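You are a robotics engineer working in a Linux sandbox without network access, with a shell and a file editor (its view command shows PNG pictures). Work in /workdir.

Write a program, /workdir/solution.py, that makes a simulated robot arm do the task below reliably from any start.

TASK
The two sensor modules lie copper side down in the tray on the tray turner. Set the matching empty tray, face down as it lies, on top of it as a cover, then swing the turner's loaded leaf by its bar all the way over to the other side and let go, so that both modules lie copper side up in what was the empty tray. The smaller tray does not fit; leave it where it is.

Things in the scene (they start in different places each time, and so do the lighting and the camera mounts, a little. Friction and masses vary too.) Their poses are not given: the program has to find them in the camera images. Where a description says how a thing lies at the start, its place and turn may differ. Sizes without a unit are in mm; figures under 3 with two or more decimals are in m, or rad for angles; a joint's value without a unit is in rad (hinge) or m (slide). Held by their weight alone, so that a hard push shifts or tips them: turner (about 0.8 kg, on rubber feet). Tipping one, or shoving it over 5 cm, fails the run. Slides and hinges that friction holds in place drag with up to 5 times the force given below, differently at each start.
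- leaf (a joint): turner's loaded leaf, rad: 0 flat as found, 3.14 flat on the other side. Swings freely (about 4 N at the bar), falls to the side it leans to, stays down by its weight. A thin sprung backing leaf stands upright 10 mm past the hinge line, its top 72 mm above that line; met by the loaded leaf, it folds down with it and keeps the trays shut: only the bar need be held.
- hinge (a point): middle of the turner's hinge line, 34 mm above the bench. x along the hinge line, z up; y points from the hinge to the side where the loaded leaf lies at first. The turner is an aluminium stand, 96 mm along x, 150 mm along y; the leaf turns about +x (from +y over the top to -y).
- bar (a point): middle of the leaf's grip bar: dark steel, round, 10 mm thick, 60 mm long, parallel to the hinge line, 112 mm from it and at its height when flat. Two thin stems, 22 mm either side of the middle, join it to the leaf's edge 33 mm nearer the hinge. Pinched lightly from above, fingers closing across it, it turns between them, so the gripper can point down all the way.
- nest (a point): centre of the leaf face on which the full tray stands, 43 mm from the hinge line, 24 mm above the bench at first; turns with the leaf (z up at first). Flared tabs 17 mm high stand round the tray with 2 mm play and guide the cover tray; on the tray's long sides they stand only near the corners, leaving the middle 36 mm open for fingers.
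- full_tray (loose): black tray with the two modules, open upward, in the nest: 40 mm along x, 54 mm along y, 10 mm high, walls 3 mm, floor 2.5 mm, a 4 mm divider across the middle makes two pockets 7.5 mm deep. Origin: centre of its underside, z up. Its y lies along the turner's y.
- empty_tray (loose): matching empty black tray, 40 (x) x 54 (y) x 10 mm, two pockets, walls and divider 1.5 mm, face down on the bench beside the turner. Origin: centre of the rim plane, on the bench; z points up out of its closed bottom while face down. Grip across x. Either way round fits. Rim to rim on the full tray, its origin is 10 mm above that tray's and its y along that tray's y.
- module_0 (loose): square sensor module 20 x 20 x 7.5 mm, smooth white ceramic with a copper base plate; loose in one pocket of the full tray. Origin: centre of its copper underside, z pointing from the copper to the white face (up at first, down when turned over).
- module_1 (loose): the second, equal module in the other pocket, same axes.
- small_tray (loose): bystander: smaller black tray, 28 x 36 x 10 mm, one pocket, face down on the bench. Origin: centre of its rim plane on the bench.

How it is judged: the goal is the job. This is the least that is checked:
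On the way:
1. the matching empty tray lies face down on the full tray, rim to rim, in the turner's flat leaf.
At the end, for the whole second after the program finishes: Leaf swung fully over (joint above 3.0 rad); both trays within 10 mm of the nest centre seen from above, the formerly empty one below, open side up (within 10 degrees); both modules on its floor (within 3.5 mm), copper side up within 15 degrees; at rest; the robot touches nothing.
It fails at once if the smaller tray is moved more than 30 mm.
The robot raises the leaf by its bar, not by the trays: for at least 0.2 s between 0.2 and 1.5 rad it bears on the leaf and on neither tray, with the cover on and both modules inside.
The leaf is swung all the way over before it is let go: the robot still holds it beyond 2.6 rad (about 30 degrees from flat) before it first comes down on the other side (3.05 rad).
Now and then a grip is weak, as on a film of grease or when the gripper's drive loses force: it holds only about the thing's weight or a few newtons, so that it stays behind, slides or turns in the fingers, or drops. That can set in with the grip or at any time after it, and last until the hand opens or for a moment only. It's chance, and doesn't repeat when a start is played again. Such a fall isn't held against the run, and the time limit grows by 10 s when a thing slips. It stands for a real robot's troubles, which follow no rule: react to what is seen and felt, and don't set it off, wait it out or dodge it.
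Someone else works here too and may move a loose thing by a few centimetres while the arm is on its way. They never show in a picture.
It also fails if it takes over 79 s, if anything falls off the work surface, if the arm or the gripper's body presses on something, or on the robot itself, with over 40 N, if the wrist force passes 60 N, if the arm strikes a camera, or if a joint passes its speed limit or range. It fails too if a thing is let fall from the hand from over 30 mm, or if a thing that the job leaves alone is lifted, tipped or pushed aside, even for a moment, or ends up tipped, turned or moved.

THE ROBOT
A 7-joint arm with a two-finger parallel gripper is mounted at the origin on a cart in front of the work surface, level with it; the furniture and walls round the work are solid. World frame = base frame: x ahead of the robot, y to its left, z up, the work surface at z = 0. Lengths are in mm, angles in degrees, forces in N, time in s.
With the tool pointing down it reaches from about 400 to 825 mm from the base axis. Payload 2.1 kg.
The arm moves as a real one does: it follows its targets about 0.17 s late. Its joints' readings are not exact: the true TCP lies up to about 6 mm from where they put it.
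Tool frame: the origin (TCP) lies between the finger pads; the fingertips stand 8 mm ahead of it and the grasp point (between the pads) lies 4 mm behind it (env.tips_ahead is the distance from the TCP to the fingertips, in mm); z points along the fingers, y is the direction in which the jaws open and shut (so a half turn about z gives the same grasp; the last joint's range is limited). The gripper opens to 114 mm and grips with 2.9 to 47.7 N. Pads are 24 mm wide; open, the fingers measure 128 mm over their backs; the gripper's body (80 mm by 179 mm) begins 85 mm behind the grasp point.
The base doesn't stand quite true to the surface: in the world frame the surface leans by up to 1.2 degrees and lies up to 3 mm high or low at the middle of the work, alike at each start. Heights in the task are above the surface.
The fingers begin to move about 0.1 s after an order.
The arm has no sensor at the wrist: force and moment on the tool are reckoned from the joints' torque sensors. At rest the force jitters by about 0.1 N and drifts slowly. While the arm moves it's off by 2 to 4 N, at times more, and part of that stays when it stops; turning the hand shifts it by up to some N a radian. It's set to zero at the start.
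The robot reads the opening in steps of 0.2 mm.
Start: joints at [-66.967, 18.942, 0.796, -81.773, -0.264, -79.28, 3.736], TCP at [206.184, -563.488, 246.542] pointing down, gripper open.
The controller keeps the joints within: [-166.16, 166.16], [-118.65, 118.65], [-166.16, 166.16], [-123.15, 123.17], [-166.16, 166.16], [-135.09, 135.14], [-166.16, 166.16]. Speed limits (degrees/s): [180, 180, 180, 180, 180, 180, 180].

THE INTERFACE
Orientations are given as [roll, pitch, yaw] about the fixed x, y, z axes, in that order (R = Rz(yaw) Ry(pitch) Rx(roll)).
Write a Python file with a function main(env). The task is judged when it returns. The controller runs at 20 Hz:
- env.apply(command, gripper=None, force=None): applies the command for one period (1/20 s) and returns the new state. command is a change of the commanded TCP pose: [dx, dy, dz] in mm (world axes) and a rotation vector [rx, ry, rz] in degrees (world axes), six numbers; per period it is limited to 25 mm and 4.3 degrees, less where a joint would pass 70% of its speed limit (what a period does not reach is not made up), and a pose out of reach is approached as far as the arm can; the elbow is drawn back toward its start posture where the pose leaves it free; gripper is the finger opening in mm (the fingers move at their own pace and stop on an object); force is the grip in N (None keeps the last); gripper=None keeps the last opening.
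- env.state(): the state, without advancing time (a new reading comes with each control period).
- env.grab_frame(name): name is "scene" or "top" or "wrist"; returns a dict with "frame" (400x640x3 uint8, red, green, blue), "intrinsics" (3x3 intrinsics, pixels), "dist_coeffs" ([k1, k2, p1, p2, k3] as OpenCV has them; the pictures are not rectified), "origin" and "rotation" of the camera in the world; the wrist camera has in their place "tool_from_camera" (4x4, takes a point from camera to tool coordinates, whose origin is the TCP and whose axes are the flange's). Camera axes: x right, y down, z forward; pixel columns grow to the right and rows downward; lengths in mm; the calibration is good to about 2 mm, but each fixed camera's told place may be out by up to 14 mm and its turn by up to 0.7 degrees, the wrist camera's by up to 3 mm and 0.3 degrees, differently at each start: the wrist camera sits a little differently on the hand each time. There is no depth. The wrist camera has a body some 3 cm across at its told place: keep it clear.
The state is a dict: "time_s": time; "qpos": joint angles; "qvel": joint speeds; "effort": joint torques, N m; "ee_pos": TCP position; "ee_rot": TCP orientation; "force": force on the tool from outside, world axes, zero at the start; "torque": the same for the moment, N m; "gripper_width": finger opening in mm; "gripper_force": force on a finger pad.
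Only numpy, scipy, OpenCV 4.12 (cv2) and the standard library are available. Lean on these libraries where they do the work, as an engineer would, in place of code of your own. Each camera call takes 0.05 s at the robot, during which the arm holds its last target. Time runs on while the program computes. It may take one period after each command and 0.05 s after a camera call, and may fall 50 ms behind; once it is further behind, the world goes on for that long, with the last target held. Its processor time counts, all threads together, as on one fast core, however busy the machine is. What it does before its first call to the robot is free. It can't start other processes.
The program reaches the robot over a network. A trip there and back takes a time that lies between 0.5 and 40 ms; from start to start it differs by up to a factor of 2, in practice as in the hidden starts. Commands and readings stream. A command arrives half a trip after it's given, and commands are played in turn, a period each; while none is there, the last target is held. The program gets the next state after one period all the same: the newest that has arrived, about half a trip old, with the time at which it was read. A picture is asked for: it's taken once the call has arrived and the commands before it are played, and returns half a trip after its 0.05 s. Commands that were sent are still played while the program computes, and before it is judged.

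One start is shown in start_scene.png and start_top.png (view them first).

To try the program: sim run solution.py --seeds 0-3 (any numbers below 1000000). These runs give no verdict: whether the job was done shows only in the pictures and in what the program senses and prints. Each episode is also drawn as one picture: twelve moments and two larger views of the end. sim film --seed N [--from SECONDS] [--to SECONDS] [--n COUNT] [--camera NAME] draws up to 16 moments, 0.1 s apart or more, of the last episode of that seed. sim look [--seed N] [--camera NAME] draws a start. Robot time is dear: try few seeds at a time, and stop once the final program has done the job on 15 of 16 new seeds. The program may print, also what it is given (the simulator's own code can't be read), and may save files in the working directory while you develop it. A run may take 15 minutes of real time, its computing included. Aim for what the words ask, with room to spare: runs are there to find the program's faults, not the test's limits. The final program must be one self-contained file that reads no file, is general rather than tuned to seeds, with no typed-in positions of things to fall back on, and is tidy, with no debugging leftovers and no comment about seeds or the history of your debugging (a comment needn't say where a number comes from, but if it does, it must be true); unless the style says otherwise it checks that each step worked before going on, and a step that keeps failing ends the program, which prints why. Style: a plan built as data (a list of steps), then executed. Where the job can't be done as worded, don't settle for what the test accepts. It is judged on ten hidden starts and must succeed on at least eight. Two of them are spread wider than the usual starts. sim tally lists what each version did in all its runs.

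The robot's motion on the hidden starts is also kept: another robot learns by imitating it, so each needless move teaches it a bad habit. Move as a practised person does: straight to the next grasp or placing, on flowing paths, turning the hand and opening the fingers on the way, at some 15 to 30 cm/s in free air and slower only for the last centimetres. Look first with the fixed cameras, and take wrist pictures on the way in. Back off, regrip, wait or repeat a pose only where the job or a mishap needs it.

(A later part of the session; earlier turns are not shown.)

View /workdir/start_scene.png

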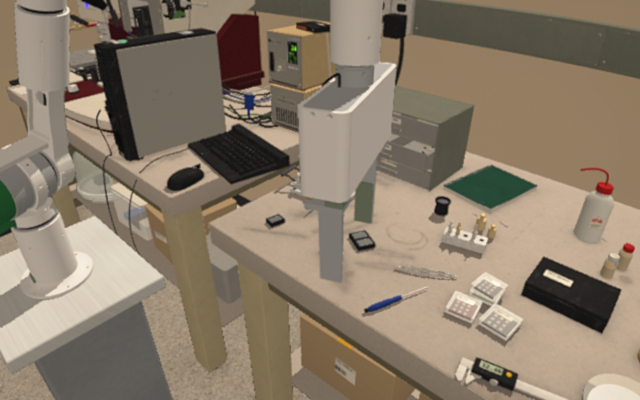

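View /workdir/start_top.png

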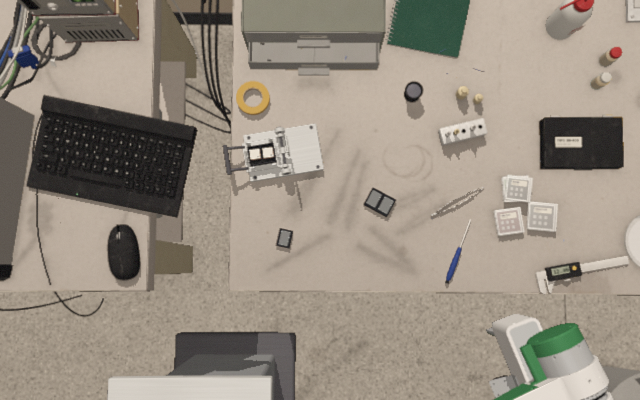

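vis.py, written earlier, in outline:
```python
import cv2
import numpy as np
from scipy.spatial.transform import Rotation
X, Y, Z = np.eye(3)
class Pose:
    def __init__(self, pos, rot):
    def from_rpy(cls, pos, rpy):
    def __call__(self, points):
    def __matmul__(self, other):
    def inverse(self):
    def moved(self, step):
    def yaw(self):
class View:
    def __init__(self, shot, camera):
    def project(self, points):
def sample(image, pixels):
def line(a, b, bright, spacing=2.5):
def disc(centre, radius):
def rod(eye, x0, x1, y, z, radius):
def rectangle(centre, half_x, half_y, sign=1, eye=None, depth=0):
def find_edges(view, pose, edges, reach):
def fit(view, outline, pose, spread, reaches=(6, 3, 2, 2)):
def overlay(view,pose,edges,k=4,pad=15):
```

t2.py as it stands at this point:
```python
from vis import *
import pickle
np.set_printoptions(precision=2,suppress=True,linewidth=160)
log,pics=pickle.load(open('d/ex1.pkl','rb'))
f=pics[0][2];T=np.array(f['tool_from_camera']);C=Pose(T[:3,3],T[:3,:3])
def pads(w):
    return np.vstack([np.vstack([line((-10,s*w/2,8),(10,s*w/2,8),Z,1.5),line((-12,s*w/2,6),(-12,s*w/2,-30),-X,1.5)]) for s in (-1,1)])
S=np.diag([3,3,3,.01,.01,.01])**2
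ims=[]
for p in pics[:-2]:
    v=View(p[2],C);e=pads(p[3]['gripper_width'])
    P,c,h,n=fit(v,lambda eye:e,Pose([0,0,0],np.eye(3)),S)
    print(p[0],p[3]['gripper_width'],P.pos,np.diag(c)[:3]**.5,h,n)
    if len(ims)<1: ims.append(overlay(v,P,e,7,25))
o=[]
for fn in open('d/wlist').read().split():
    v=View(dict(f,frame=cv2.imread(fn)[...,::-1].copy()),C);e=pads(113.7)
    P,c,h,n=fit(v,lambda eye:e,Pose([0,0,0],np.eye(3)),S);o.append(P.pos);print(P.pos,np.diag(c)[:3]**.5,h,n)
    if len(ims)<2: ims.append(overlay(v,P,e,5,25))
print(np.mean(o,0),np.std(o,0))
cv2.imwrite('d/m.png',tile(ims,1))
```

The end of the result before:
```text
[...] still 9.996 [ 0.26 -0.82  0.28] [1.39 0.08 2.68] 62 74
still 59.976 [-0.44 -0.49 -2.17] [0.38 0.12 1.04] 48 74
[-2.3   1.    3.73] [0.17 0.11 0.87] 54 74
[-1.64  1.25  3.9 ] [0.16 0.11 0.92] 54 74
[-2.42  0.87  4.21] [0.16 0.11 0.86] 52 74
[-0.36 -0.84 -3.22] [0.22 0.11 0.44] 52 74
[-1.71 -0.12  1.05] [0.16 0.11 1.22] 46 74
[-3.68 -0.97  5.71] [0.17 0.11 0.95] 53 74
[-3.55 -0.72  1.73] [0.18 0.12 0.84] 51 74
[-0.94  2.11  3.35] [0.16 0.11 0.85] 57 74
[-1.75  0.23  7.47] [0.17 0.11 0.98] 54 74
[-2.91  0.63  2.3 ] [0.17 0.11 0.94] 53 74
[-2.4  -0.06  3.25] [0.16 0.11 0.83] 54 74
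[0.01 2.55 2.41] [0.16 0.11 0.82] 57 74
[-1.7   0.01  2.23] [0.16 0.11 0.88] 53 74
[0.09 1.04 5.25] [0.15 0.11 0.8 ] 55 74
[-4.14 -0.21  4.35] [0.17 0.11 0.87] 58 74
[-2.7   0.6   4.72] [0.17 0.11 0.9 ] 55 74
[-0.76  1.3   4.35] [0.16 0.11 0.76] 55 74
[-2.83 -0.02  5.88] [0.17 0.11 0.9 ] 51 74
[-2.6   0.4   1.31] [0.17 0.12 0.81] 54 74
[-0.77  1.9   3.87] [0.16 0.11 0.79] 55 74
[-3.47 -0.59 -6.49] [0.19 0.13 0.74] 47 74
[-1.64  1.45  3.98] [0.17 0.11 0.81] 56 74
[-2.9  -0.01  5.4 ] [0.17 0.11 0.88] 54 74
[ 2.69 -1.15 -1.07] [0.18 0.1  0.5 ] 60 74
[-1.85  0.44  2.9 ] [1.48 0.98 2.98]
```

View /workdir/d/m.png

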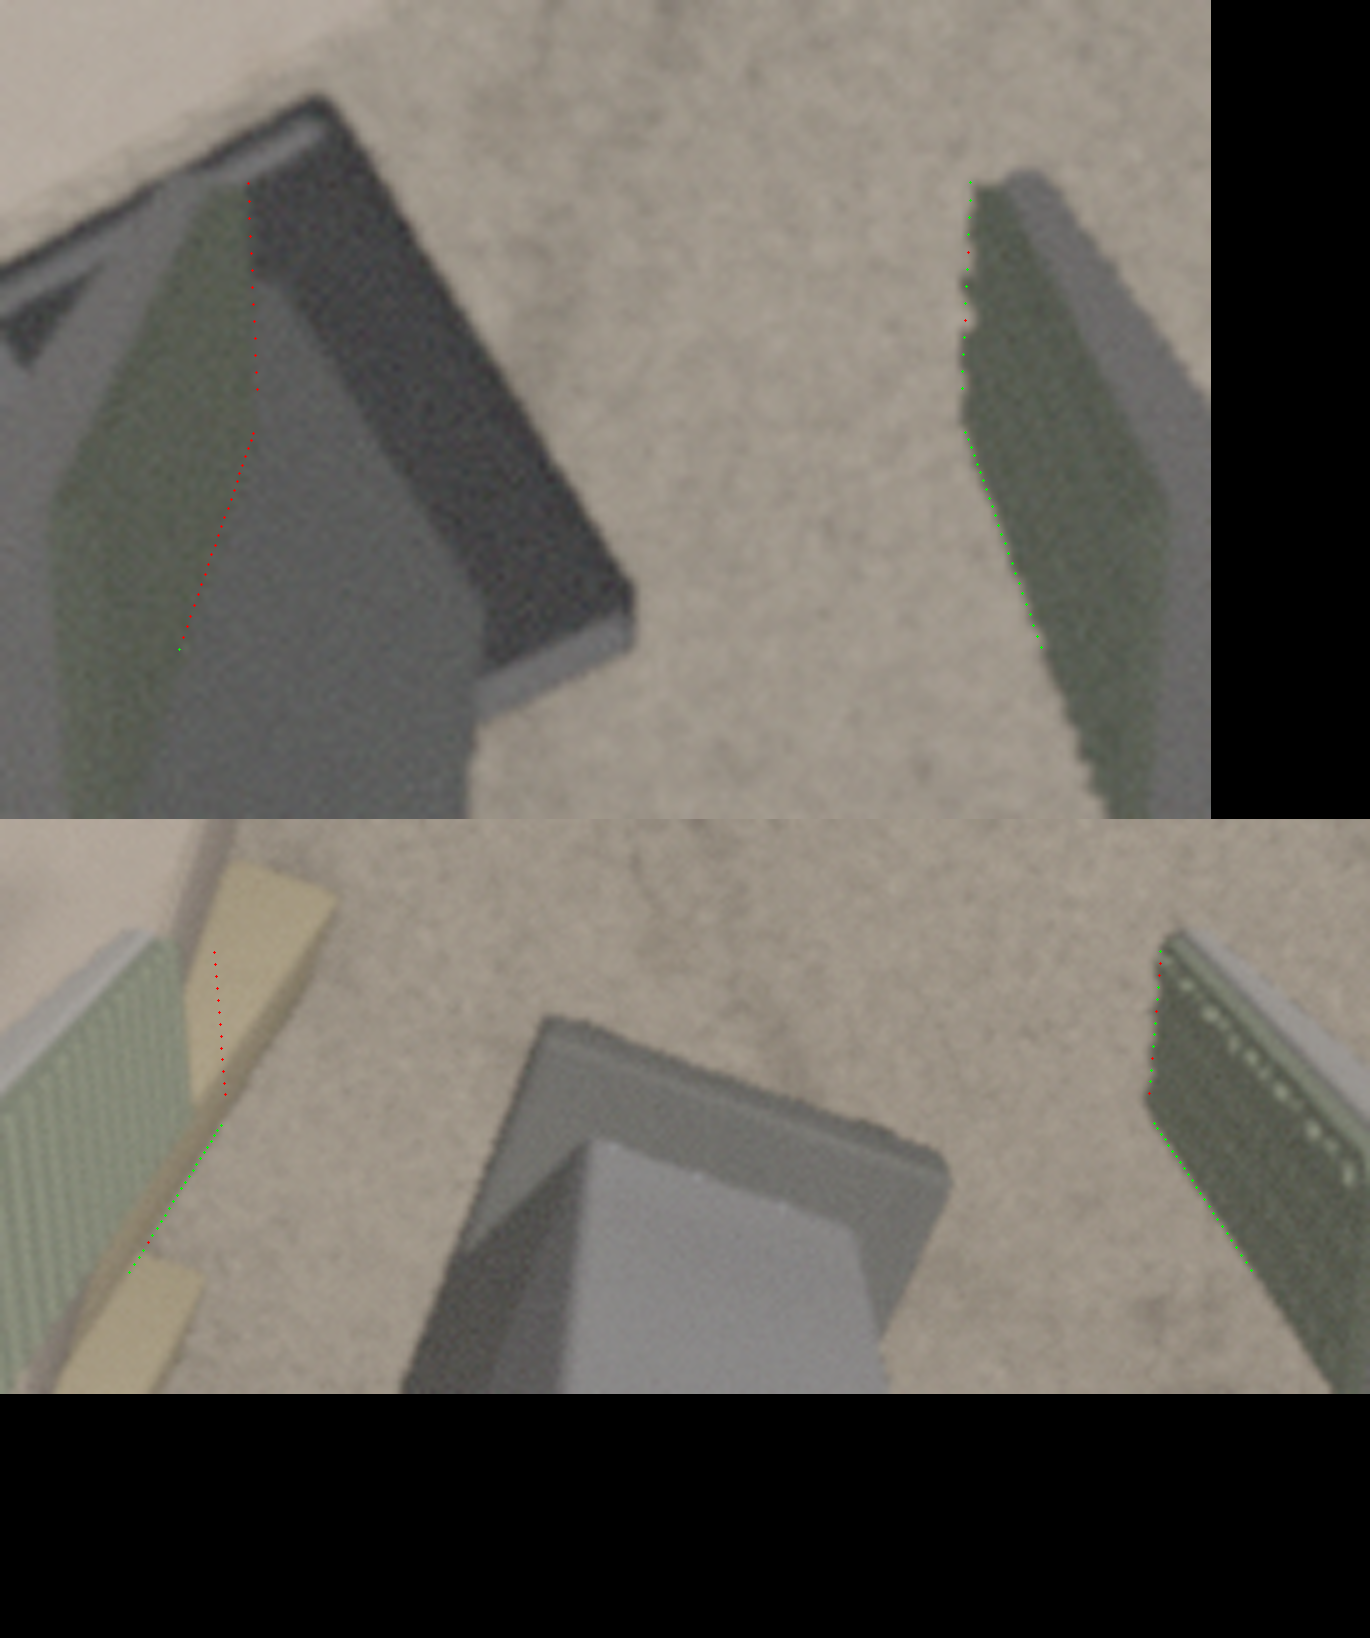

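```bash
cd /workdir; sed -i 's/^for p in pics\[:-2\]:/def chroma(v):\n    f=v.rgb.astype("f4"); v.grey=cv2.GaussianBlur(np.maximum(4*f[...,0]-3.4*f[...,1]+30,0),(0,0),0.8); return v\n&/; s/v=View(p\[2\],C)/v=chroma(View(p[2],C))/; s/v=View(dict\(.*\),C);e/v=chroma(View(dict\1,C));e/' t2.py; python3 t2.py
cat > t3.py <<'E'
from vis import *
import pickle
from scipy.optimize import least_squares
np.set_printoptions(precision=2,suppress=True,linewidth=160)
log,pics=pickle.load(open('d/ex1.pkl','rb'))
T=np.array(pics[0][2]['tool_from_camera']);C=Pose(T[:3,3]+[.5,.45,2.8],T[:3,:3])
V=[View(p[2],Pose.from_rpy(p[3]['ee_pos'],p[3]['ee_rot'])@C) for p in pics[:-2]]
def turner(q,eye):
    sx,sy,sz,sr,rr,tx,ty,pz,br=q
    return np.vstack([rod(eye,-28,28,112,34,br),rod(eye,8,29,0,34,rr),rod(eye,-29,-8,0,34,rr),rectangle(np.array([tx,43+ty,34]),20,27)]
     +[disc(np.array([a*sx,b*sy,sz]),sr) for a in(-1,1) for b in(-1,1)]
     +[line((s*48,a,pz),(s*48,b,pz),-s*X,4) for s in(-1,1) for a,b in((-73,-20),(20,73))]+[line((-46,-75,pz),(46,-75,pz),Y,4)]
     +[line((s*30,109,34),(s*30,115,34),s*X,2) for s in(-1,1)])
def cover(q,eye):
    hx,hy,cy=q
    return np.vstack([rectangle(10*Z,20,27,eye=eye,depth=10)]+[rectangle(np.array([0,s*cy,10]),hx,hy,-1) for s in(-1,1)])
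def calib(model,q,P0,idx,name):
    q=np.array(q,float);poses={i:P0 for i in idx}
    for it in range(6):
        rows=[];rhs=[];n=len(q)+6*len(idx)
        for k,i in enumerate(idx):
            v=V[i];P,c,h,m=fit(v,lambda e:model(q,e),poses[i] if it else P0,np.diag([6,6,4,1,1,3.])**2,(10,6,3,2) if it==0 else (2,));poses[i]=P
            eye=P.inverse()(v.camera.pos);e=model(q,eye);gap,J,f,_=find_edges(v,P,e,2);f&=abs(gap)<1
            A=np.zeros((len(e),n));A[:,len(q)+6*k:len(q)+6*k+6]=J
            for j in range(len(q)):
                d=q.copy();d[j]+=1e-4;A[:,j]=(((model(d,eye)-e)[:,:3]@P.rot.T)*J[:,:3]).sum(1)/1e-4
            rows.append(A[f]);rhs.append(gap[f])
            if it==5: print(i,pics[i][0],P.pos,Rotation.from_matrix(P.rot).as_euler('xyz',degrees=True),np.diag(c)**.5,h,m,gap[f].std())
        A=np.vstack(rows);x=np.linalg.solve(A.T@A+.05*np.eye(n),A.T@np.concatenate(rhs));q+=x[:len(q)]
    print(name,q)
    cv2.imwrite(f'd/{name}.png',tile([overlay(V[i],poses[i],model(q,poses[i].inverse()(V[i].camera.pos)),2 if name=='a' else 4) for i in idx],4))
calib(turner,[41.5,65,8,3.5,3,0,0,8,5],Pose.from_rpy([538,-342,0],[0,0,-10]),[2,3,4,5,6,7,8,9,10,12],'a')
calib(cover,[17,10.5,13.5],Pose.from_rpy([478,-132,0],[0,0,-17]),[1,2,3,4,5,6,7,8,10,13],'b')
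E
python3 t3.py
```

View /workdir/d/a.png

View /workdir/d/b.png

```text
mv 59.976 [-0.75 -0.21 -1.89] [0.33 0.11 1.12] 51 74
mv 59.976 [-0.34 -0.33 -2.76] [0.36 0.12 1.16] 51 74
mv 59.976 [ 0.22 -0.57 -3.4 ] [0.43 0.13 0.89] 54 74
mv 59.976 [-0.21 -0.46 -3.05] [0.25 0.08 0.97] 69 74
still 59.976 [-0.21 -0.44 -3.16] [0.24 0.08 0.95] 71 74
mv 59.976 [-0.24 -0.44 -3.26] [0.25 0.08 0.88] 71 74
still 59.976 [-0.51 -0.46 -2.46] [0.27 0.08 0.85] 70 74
mv 39.984 [-1.39 -0.77 -2.05] [0.45 0.09 1.18] 66 74
mv 39.984 [-0.15 -0.55 -3.22] [0.36 0.08 1.23] 72 74
still 39.984 [-0.21 -0.54 -3.16] [0.35 0.07 1.23] 73 74
still 39.984 [-0.25 -0.53 -3.21] [0.35 0.07 1.21] 74 74
still 29.988 [-0.2  -0.6  -2.15] [0.45 0.07 1.49] 74 74
still 9.996 [ 1.22 -0.81 -0.92] [1.31 0.08 2.66] 69 74
still 59.976 [-0.19 -0.48 -2.27] [0.36 0.11 0.98] 52 74
[ 0.77 -0.97 -2.52] [0.15 0.09 0.5 ] 74 74
[ 1.46 -0.81 -1.7 ] [0.16 0.09 0.47] 70 74
[-0.25 -0.58 -0.46] [0.15 0.09 0.48] 72 74
[-0.01 -0.86 -3.7 ] [0.15 0.08 0.42] 74 74
[-1.76 -0.03  9.46] [0.17 0.11 0.96] 54 74
[-0.48 -2.99 -1.69] [0.16 0.09 0.51] 67 74
[-1.73 -1.83 -2.14] [0.16 0.09 0.47] 73 74
[ 1.05  0.8  -0.27] [0.16 0.09 0.46] 72 74
[ 2.25 -2.39 -0.23] [0.15 0.09 0.46] 74 74
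[-0.88 -0.68 -3.12] [0.16 0.09 0.53] 68 74
[-0.73 -1.05 -0.23] [0.22 0.11 0.47] 57 74
[ 2.24  1.06 -1.18] [0.17 0.09 0.47] 71 74
[ 0.93 -1.64 -2.47] [0.15 0.09 0.46] 73 74
[ 3.4  -1.1  -0.73] [0.16 0.09 0.44] 73 74
[-1.14 -2.18 -1.39] [0.15 0.09 0.46] 74 74
[-0.97 -0.55  0.56] [0.16 0.09 0.51] 71 74
[ 1.17 -0.04  0.09] [0.14 0.08 0.44] 73 74
[ 0.03 -1.82  0.65] [0.16 0.09 0.47] 73 74
[-0.99 -0.61 -2.  ] [0.17 0.09 0.44] 71 74
[ 1.55  0.28 -1.42] [0.16 0.09 0.49] 69 74
[ 0.37 -3.09  0.34] [0.15 0.09 0.46] 73 74
[ 2.2  -1.06 -3.66] [0.15 0.09 0.43] 74 74
[ 0.5  -2.22 -1.46] [0.15 0.08 0.42] 73 74
[ 2.83 -1.24 -1.6 ] [0.16 0.09 0.47] 73 74
[ 0.49 -1.07 -0.87] [1.42 1.05 2.47]
2 mv [ 543.57 -340.69   -5.68] [ 3.78  1.13 -5.91] [0.45 0.37 1.03 0.67 0.78 0.32] 70 226 0.3443462747542677
3 mv [ 542.55 -335.04   -6.83] [ 0.32 -0.13 -8.75] [0.19 0.16 0.41 0.25 0.32 0.13] 228 259 0.3567499138444297
4 still [ 536.73 -343.35   -5.04] [ -0.07   0.01 -10.14] [0.17 0.19 0.39 0.23 0.3  0.13] 239 259 0.29532500498053055
5 mv [ 534.75 -342.42  -14.31] [ -0.28   0.02 -10.15] [0.17 0.2  0.35 0.28 0.3  0.13] 225 259 0.30617051412444174
6 still [ 536.97 -343.61   -4.96] [ -0.52  -0.84 -10.02] [0.13 0.15 0.21 0.2  0.25 0.11] 185 250 0.41083011173065903
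7 mv [ 532.78 -343.61   -0.62] [  0.42   0.62 -14.84] [0.13 0.11 0.24 0.18 0.28 0.1 ] 218 255 0.41861282128444915
8 mv [ 534.17 -339.56   -1.72] [  0.55   1.1  -13.42] [0.15 0.14 0.36 0.32 0.39 0.12] 196 223 0.34781376678780535
9 still [ 539.01 -340.09   -5.63] [  2.     0.63 -10.04] [0.18 0.3  0.66 0.65 0.44 0.16] 186 206 0.3606150983152341
10 still [ 538.35 -340.21   -3.73] [ 0.08  3.17 -9.84] [0.37 0.36 0.78 0.67 0.38 0.31] 123 162 0.3588426955116488
12 still [ 534.69 -341.61   -6.22] [ -0.5    1.34 -10.18] [0.43 0.28 0.71 0.33 0.5  0.22] 179 259 0.39232576295163046
a [41.16 64.05 13.5   3.75  2.92 -0.43  0.94 10.81  4.94]
1 mv [ 463.62 -133.5    -9.87] [  0.64  -0.11 -16.1 ] [0.38 1.78 2.5  0.9  0.93 1.17] 59 142 0.23663636153461934
2 mv [ 473.38 -114.23   -8.52] [ -0.14  -0.08 -16.73] [0.16 0.95 1.64 0.7  0.82 0.46] 137 142 0.26331812755041417
3 mv [ 473.79 -121.69   -7.69] [ -0.36  -0.45 -18.07] [0.2  0.65 1.44 0.77 0.85 0.45] 135 142 0.24822361094511897
4 still [ 472.79 -128.73   -5.27] [ -0.48  -0.67 -19.34] [0.23 0.56 1.41 0.81 0.87 0.45] 136 142 0.2660855119720448
5 mv [ 470.61 -127.53  -14.02] [ -0.25  -0.61 -19.36] [0.24 0.56 1.29 0.79 0.84 0.44] 133 142 0.26095297108979276
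6 still [ 472.44 -128.26   -4.99] [  0.22  -0.66 -19.48] [0.2  0.48 0.84 0.63 0.7  0.36] 132 142 0.3182732412719942
7 mv [ 486.34 -123.59   -1.61] [  0.33  -0.67 -24.34] [0.39 0.91 1.37 0.73 0.71 0.52] 125 142 0.2766270649831353
8 mv [ 482.83 -120.37   -3.15] [  0.48  -0.67 -23.05] [0.44 1.01 1.54 0.74 0.74 0.54] 137 142 0.2515886061821975
10 still [ 472.95 -125.3    -4.81] [  0.06  -0.8  -19.27] [0.83 0.82 1.32 0.68 0.61 0.56] 136 142 0.29735466870502053
13 still [ 470.12 -130.47   -5.93] [  0.47  -1.2  -19.22] [0.76 0.15 1.29 0.76 0.73 0.5 ] 142 142 0.20634268667110567
b [15.6  10.38 13.74]
```

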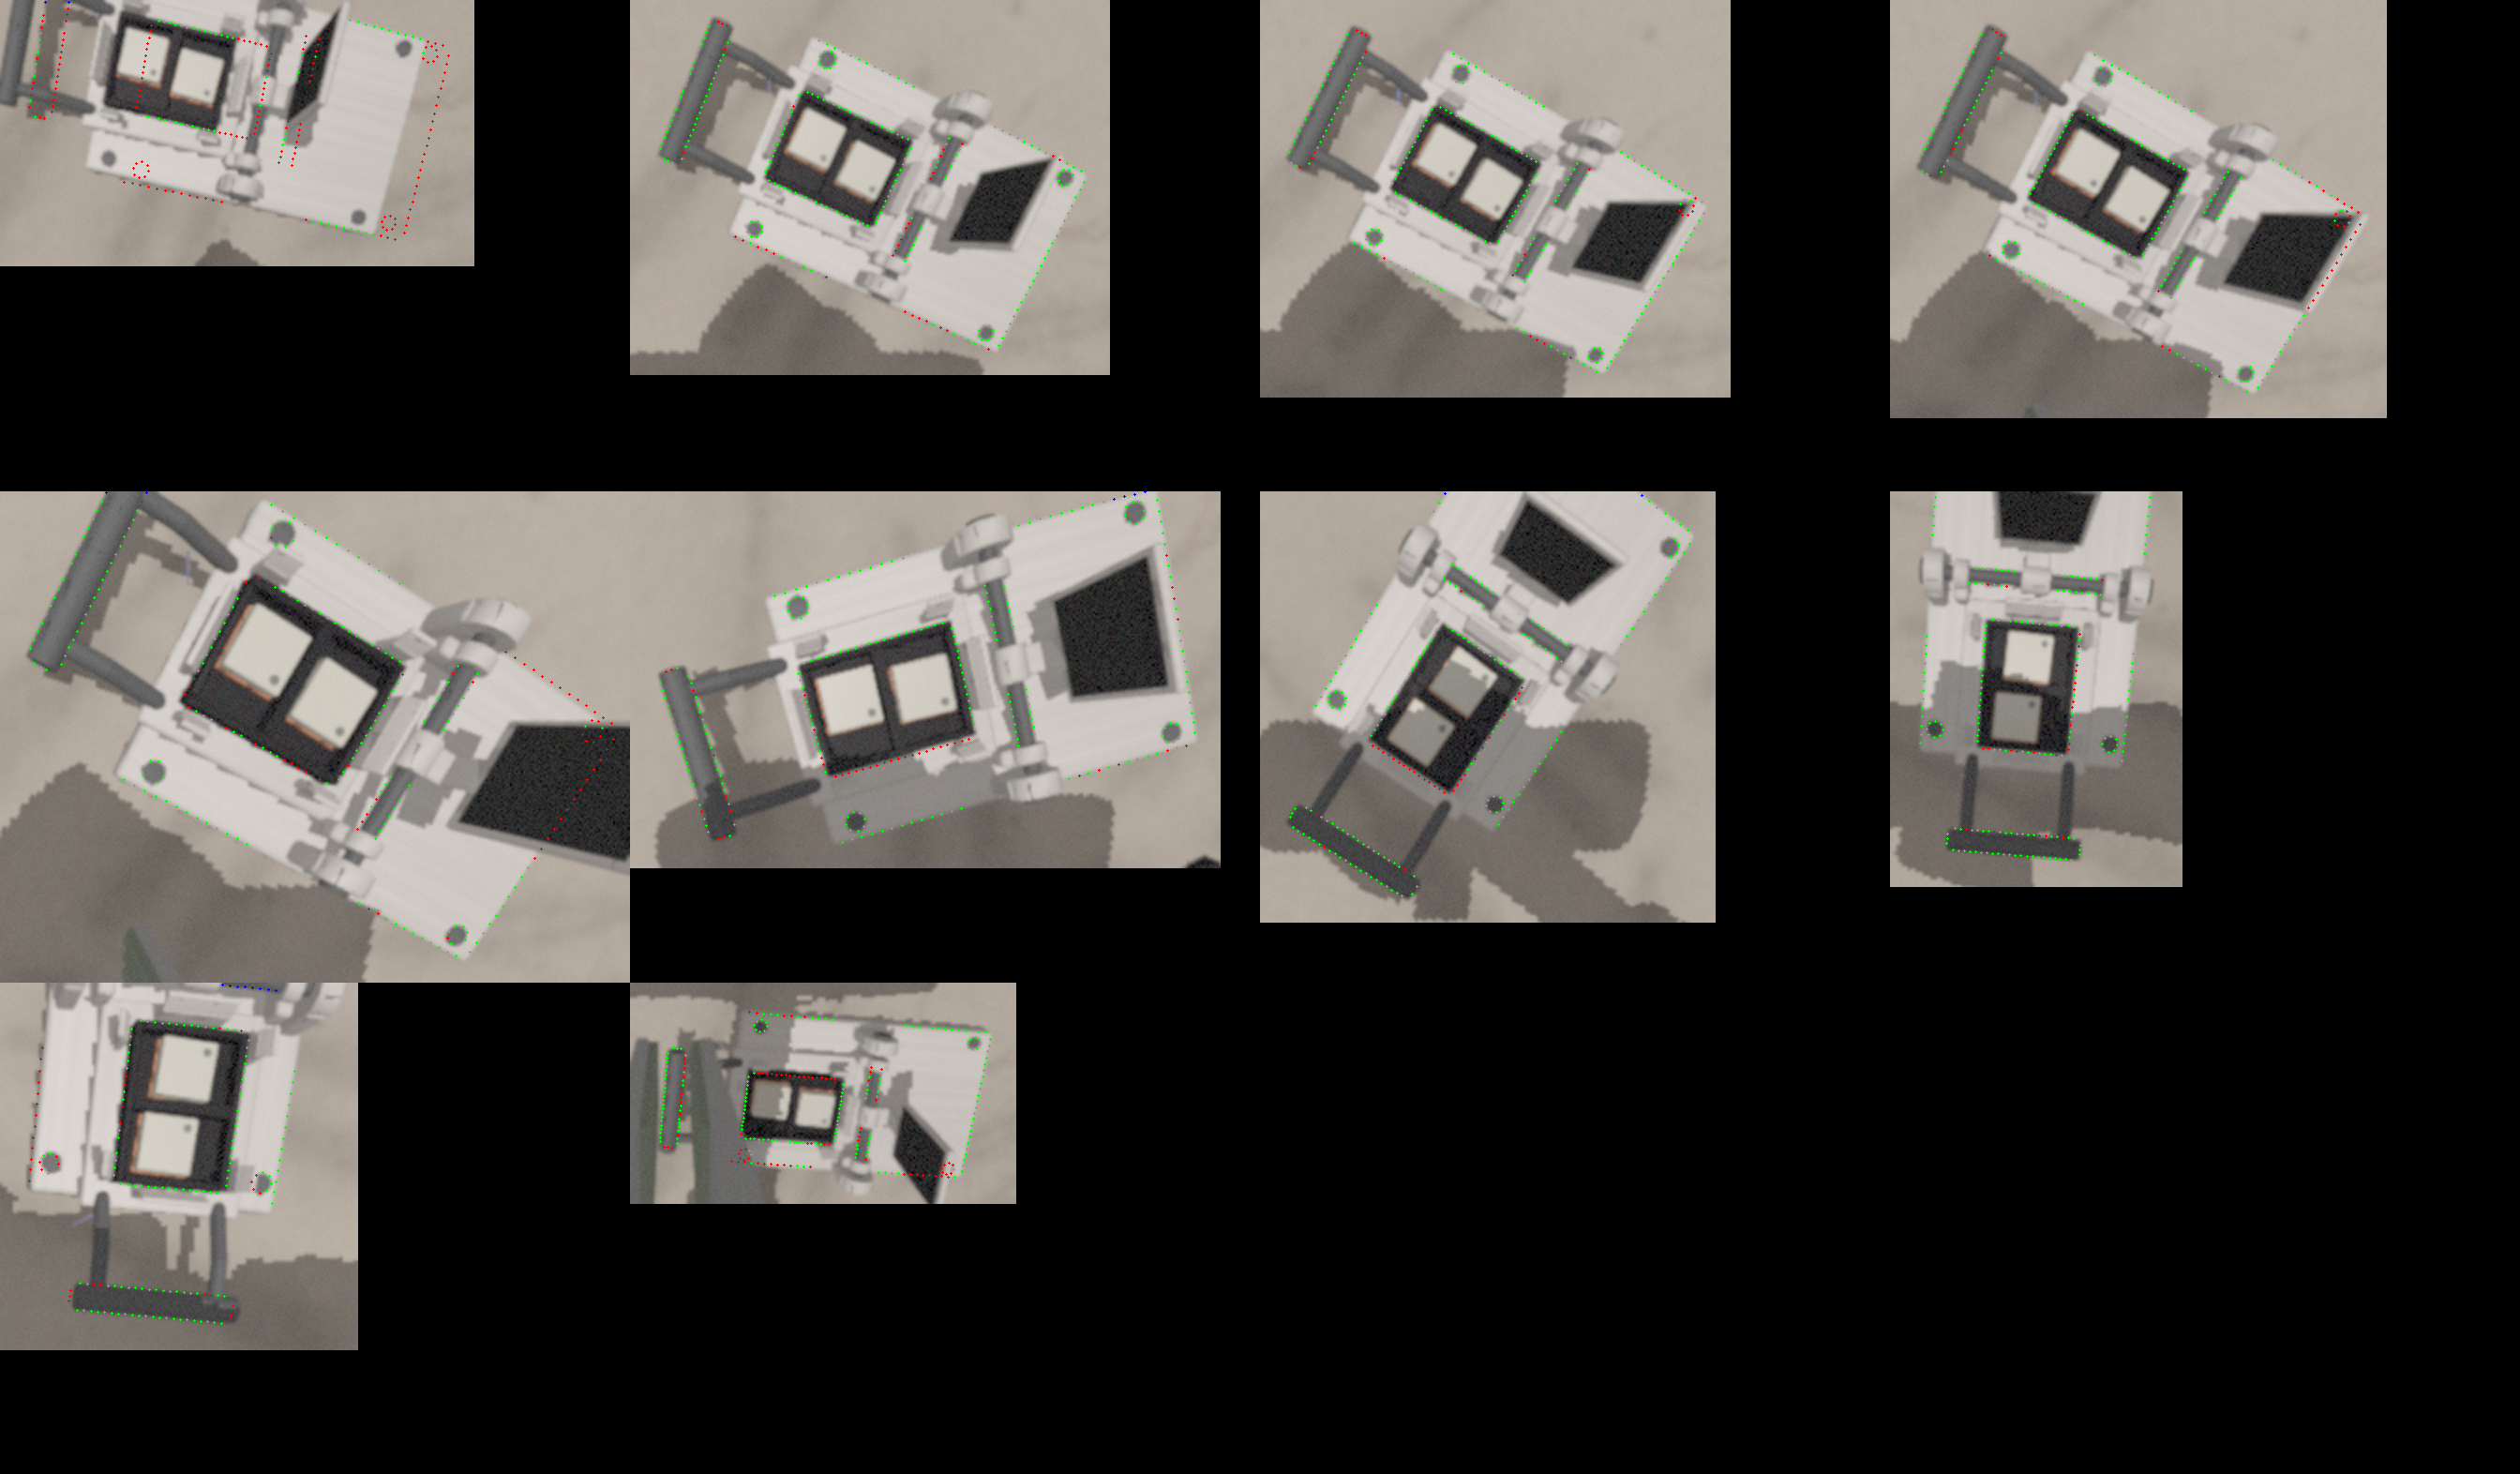

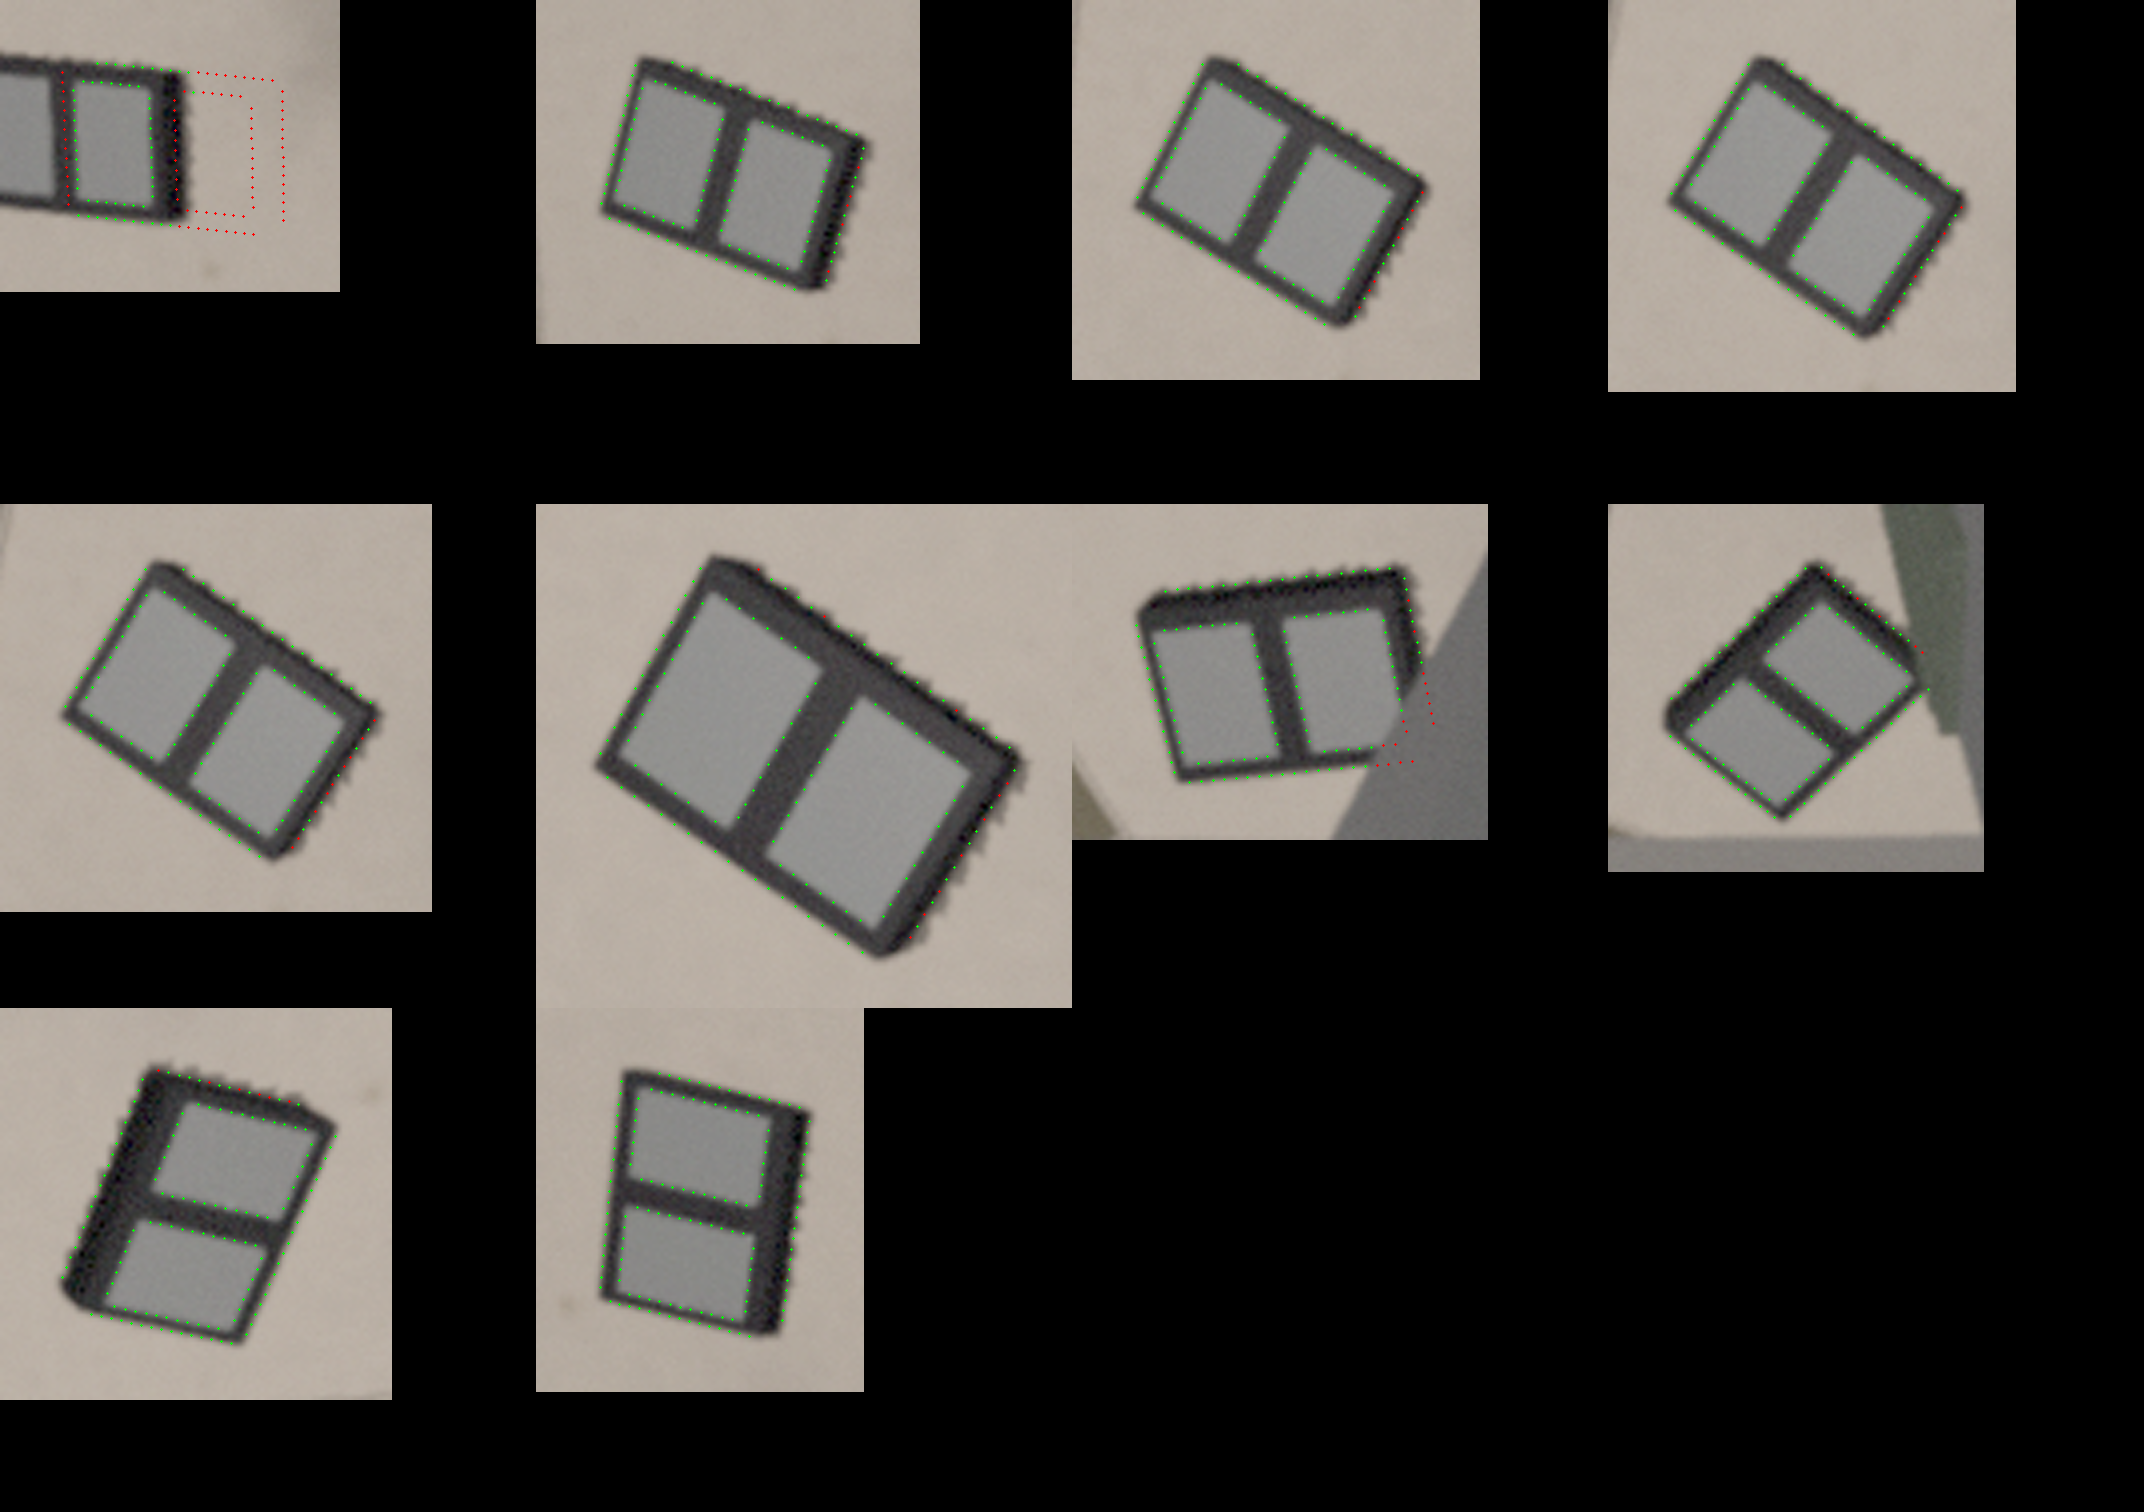

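```bash
cd /workdir; python3 - <<'E'
s=open('t3.py').read()
s=s.replace("V=[View(p[2],Pose.from_rpy(p[3]['ee_pos'],p[3]['ee_rot'])@C) for p in pics[:-2]]","""import sys
def at(a,b):
    u=1-float(sys.argv[1])/(b['time_s']-a['time_s']);A,B=[Pose.from_rpy(s['ee_pos'],s['ee_rot']) for s in(a,b)]
    return A.moved(u*np.r_[B.pos-A.pos,Rotation.from_matrix(B.rot@A.rot.T).as_rotvec(degrees=True)])
V=[View(p[2],at(p[1],p[3])@C) for p in pics[:-2]]""").replace("[.5,.45,2.8]","[.25,.45,3.0]").replace("43+ty,34]),20,27)","43+ty,34]),20,27,eye=eye,depth=10)").replace("[41.5,65,8,3.5,3,0,0,8,5]","[41,64,13,3.7,3,0,0,11,5]").replace("[538,-342,0]","[538,-342,-5]").replace("[478,-132,0]","[472,-128,-5]").replace("[17,10.5,13.5]","[15.6,10.4,13.7]")
s+="""
cv2.imwrite('d/m.png',np.vstack([cv2.resize(V[i].rgb[:200,:,::-1],None,fx=2,fy=2) for i in (11,12)]+[cv2.resize(V[13].rgb[:,320:,::-1],None,fx=2,fy=2).repeat(1,1)[:, :640].tolist() and np.pad(cv2.resize(V[13].rgb[:,320:,::-1],None,fx=2,fy=2),((0,0),(0,640),(0,0)))]))
pickle.dump([(v.matrix,v.distortion,v.camera.pos,v.camera.rot) for v in V],open('d/cams.pkl','wb'))
"""
open('t3.py','w').write(s)
E
python3 t3.py 0.058; for s in $(seq 100 219); do sim look --seed $s --camera top; done | awk '{print $2}' > d/tlist; wc -l d/tlist
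```

View /workdir/d/m.png

```text
2 mv [ 536.84 -341.88   -5.51] [  1.19   1.2  -10.01] [0.2  0.13 0.44 0.3  0.49 0.15] 183 221 0.40004761134115524
3 mv [ 536.47 -342.67   -6.11] [  0.02   0.86 -10.18] [0.16 0.16 0.42 0.26 0.37 0.13] 226 259 0.36289357536305683
4 still [ 536.11 -343.26   -6.04] [ -0.     0.77 -10.25] [0.16 0.2  0.42 0.24 0.36 0.13] 234 259 0.3486368316444631
5 mv [ 536.17 -343.37   -6.11] [ -0.09   0.76 -10.25] [0.14 0.21 0.37 0.29 0.36 0.13] 220 259 0.3775919258207422
6 still [ 536.99 -343.81   -5.35] [ -0.29  -0.04 -10.1 ] [0.13 0.15 0.23 0.22 0.27 0.12] 177 250 0.4479060178516198
7 mv [ 536.49 -341.36   -4.84] [  0.41   0.5  -10.1 ] [0.14 0.11 0.24 0.18 0.29 0.11] 212 255 0.4402610327760659
8 mv [ 538.5  -340.3    -5.64] [ 0.47  1.09 -9.15] [0.16 0.13 0.35 0.3  0.4  0.12] 210 223 0.36422340687404414
9 still [ 538.73 -339.58   -6.46] [  2.06   0.44 -10.07] [0.18 0.29 0.62 0.6  0.44 0.16] 188 206 0.3533906002436691
10 still [ 537.65 -339.98   -5.  ] [-0.24  1.73 -9.99] [0.3  0.35 0.73 0.76 0.43 0.25] 129 163 0.40983875970700256
12 still [ 534.44 -341.46   -6.19] [-0.2   0.79 -9.97] [0.42 0.28 0.74 0.34 0.48 0.21] 185 259 0.3989314341342245
a [41.3  64.07 13.53  3.75  2.95 -0.2   0.41 11.22  4.95]
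1 mv [ 474.37 -125.16   -5.72] [  0.31  -0.12 -19.37] [0.32 1.45 1.9  0.64 0.79 0.52] 137 142 0.2608533016920237
2 mv [ 473.04 -126.64   -5.87] [  0.06  -0.26 -19.35] [0.16 0.94 1.62 0.7  0.82 0.46] 137 142 0.25923258508395736
3 mv [ 472.46 -127.63   -6.2 ] [ -0.22  -0.81 -19.42] [0.19 0.65 1.44 0.77 0.84 0.45] 134 142 0.25015610216538053
4 still [ 472.22 -128.64   -5.48] [ -0.37  -1.16 -19.36] [0.23 0.56 1.41 0.81 0.86 0.45] 136 142 0.2617647584633288
5 mv [ 472.17 -128.51   -5.83] [ -0.1   -1.14 -19.44] [0.24 0.56 1.29 0.79 0.83 0.44] 133 142 0.25883651378085815
6 still [ 472.61 -128.63   -4.77] [  0.26  -1.15 -19.51] [0.2  0.47 0.83 0.63 0.68 0.36] 134 142 0.3225508176726198
7 mv [ 472.15 -125.89   -5.59] [  0.35  -0.58 -19.65] [0.45 0.87 1.36 0.73 0.72 0.51] 126 142 0.27419836166513667
8 mv [ 471.24 -125.7    -6.41] [  0.39  -0.7  -18.85] [0.5  0.98 1.54 0.74 0.74 0.54] 137 142 0.2510228681448627
10 still [ 473.04 -125.14   -4.98] [  0.08  -0.78 -19.28] [0.83 0.82 1.31 0.69 0.61 0.57] 136 142 0.29192486930952366
13 still [ 470.52 -130.93   -6.06] [  0.45  -1.13 -19.25] [0.76 0.15 1.29 0.76 0.73 0.5 ] 142 142 0.2042524863527156
b [15.59 10.38 13.73]
120 d/tlist
```

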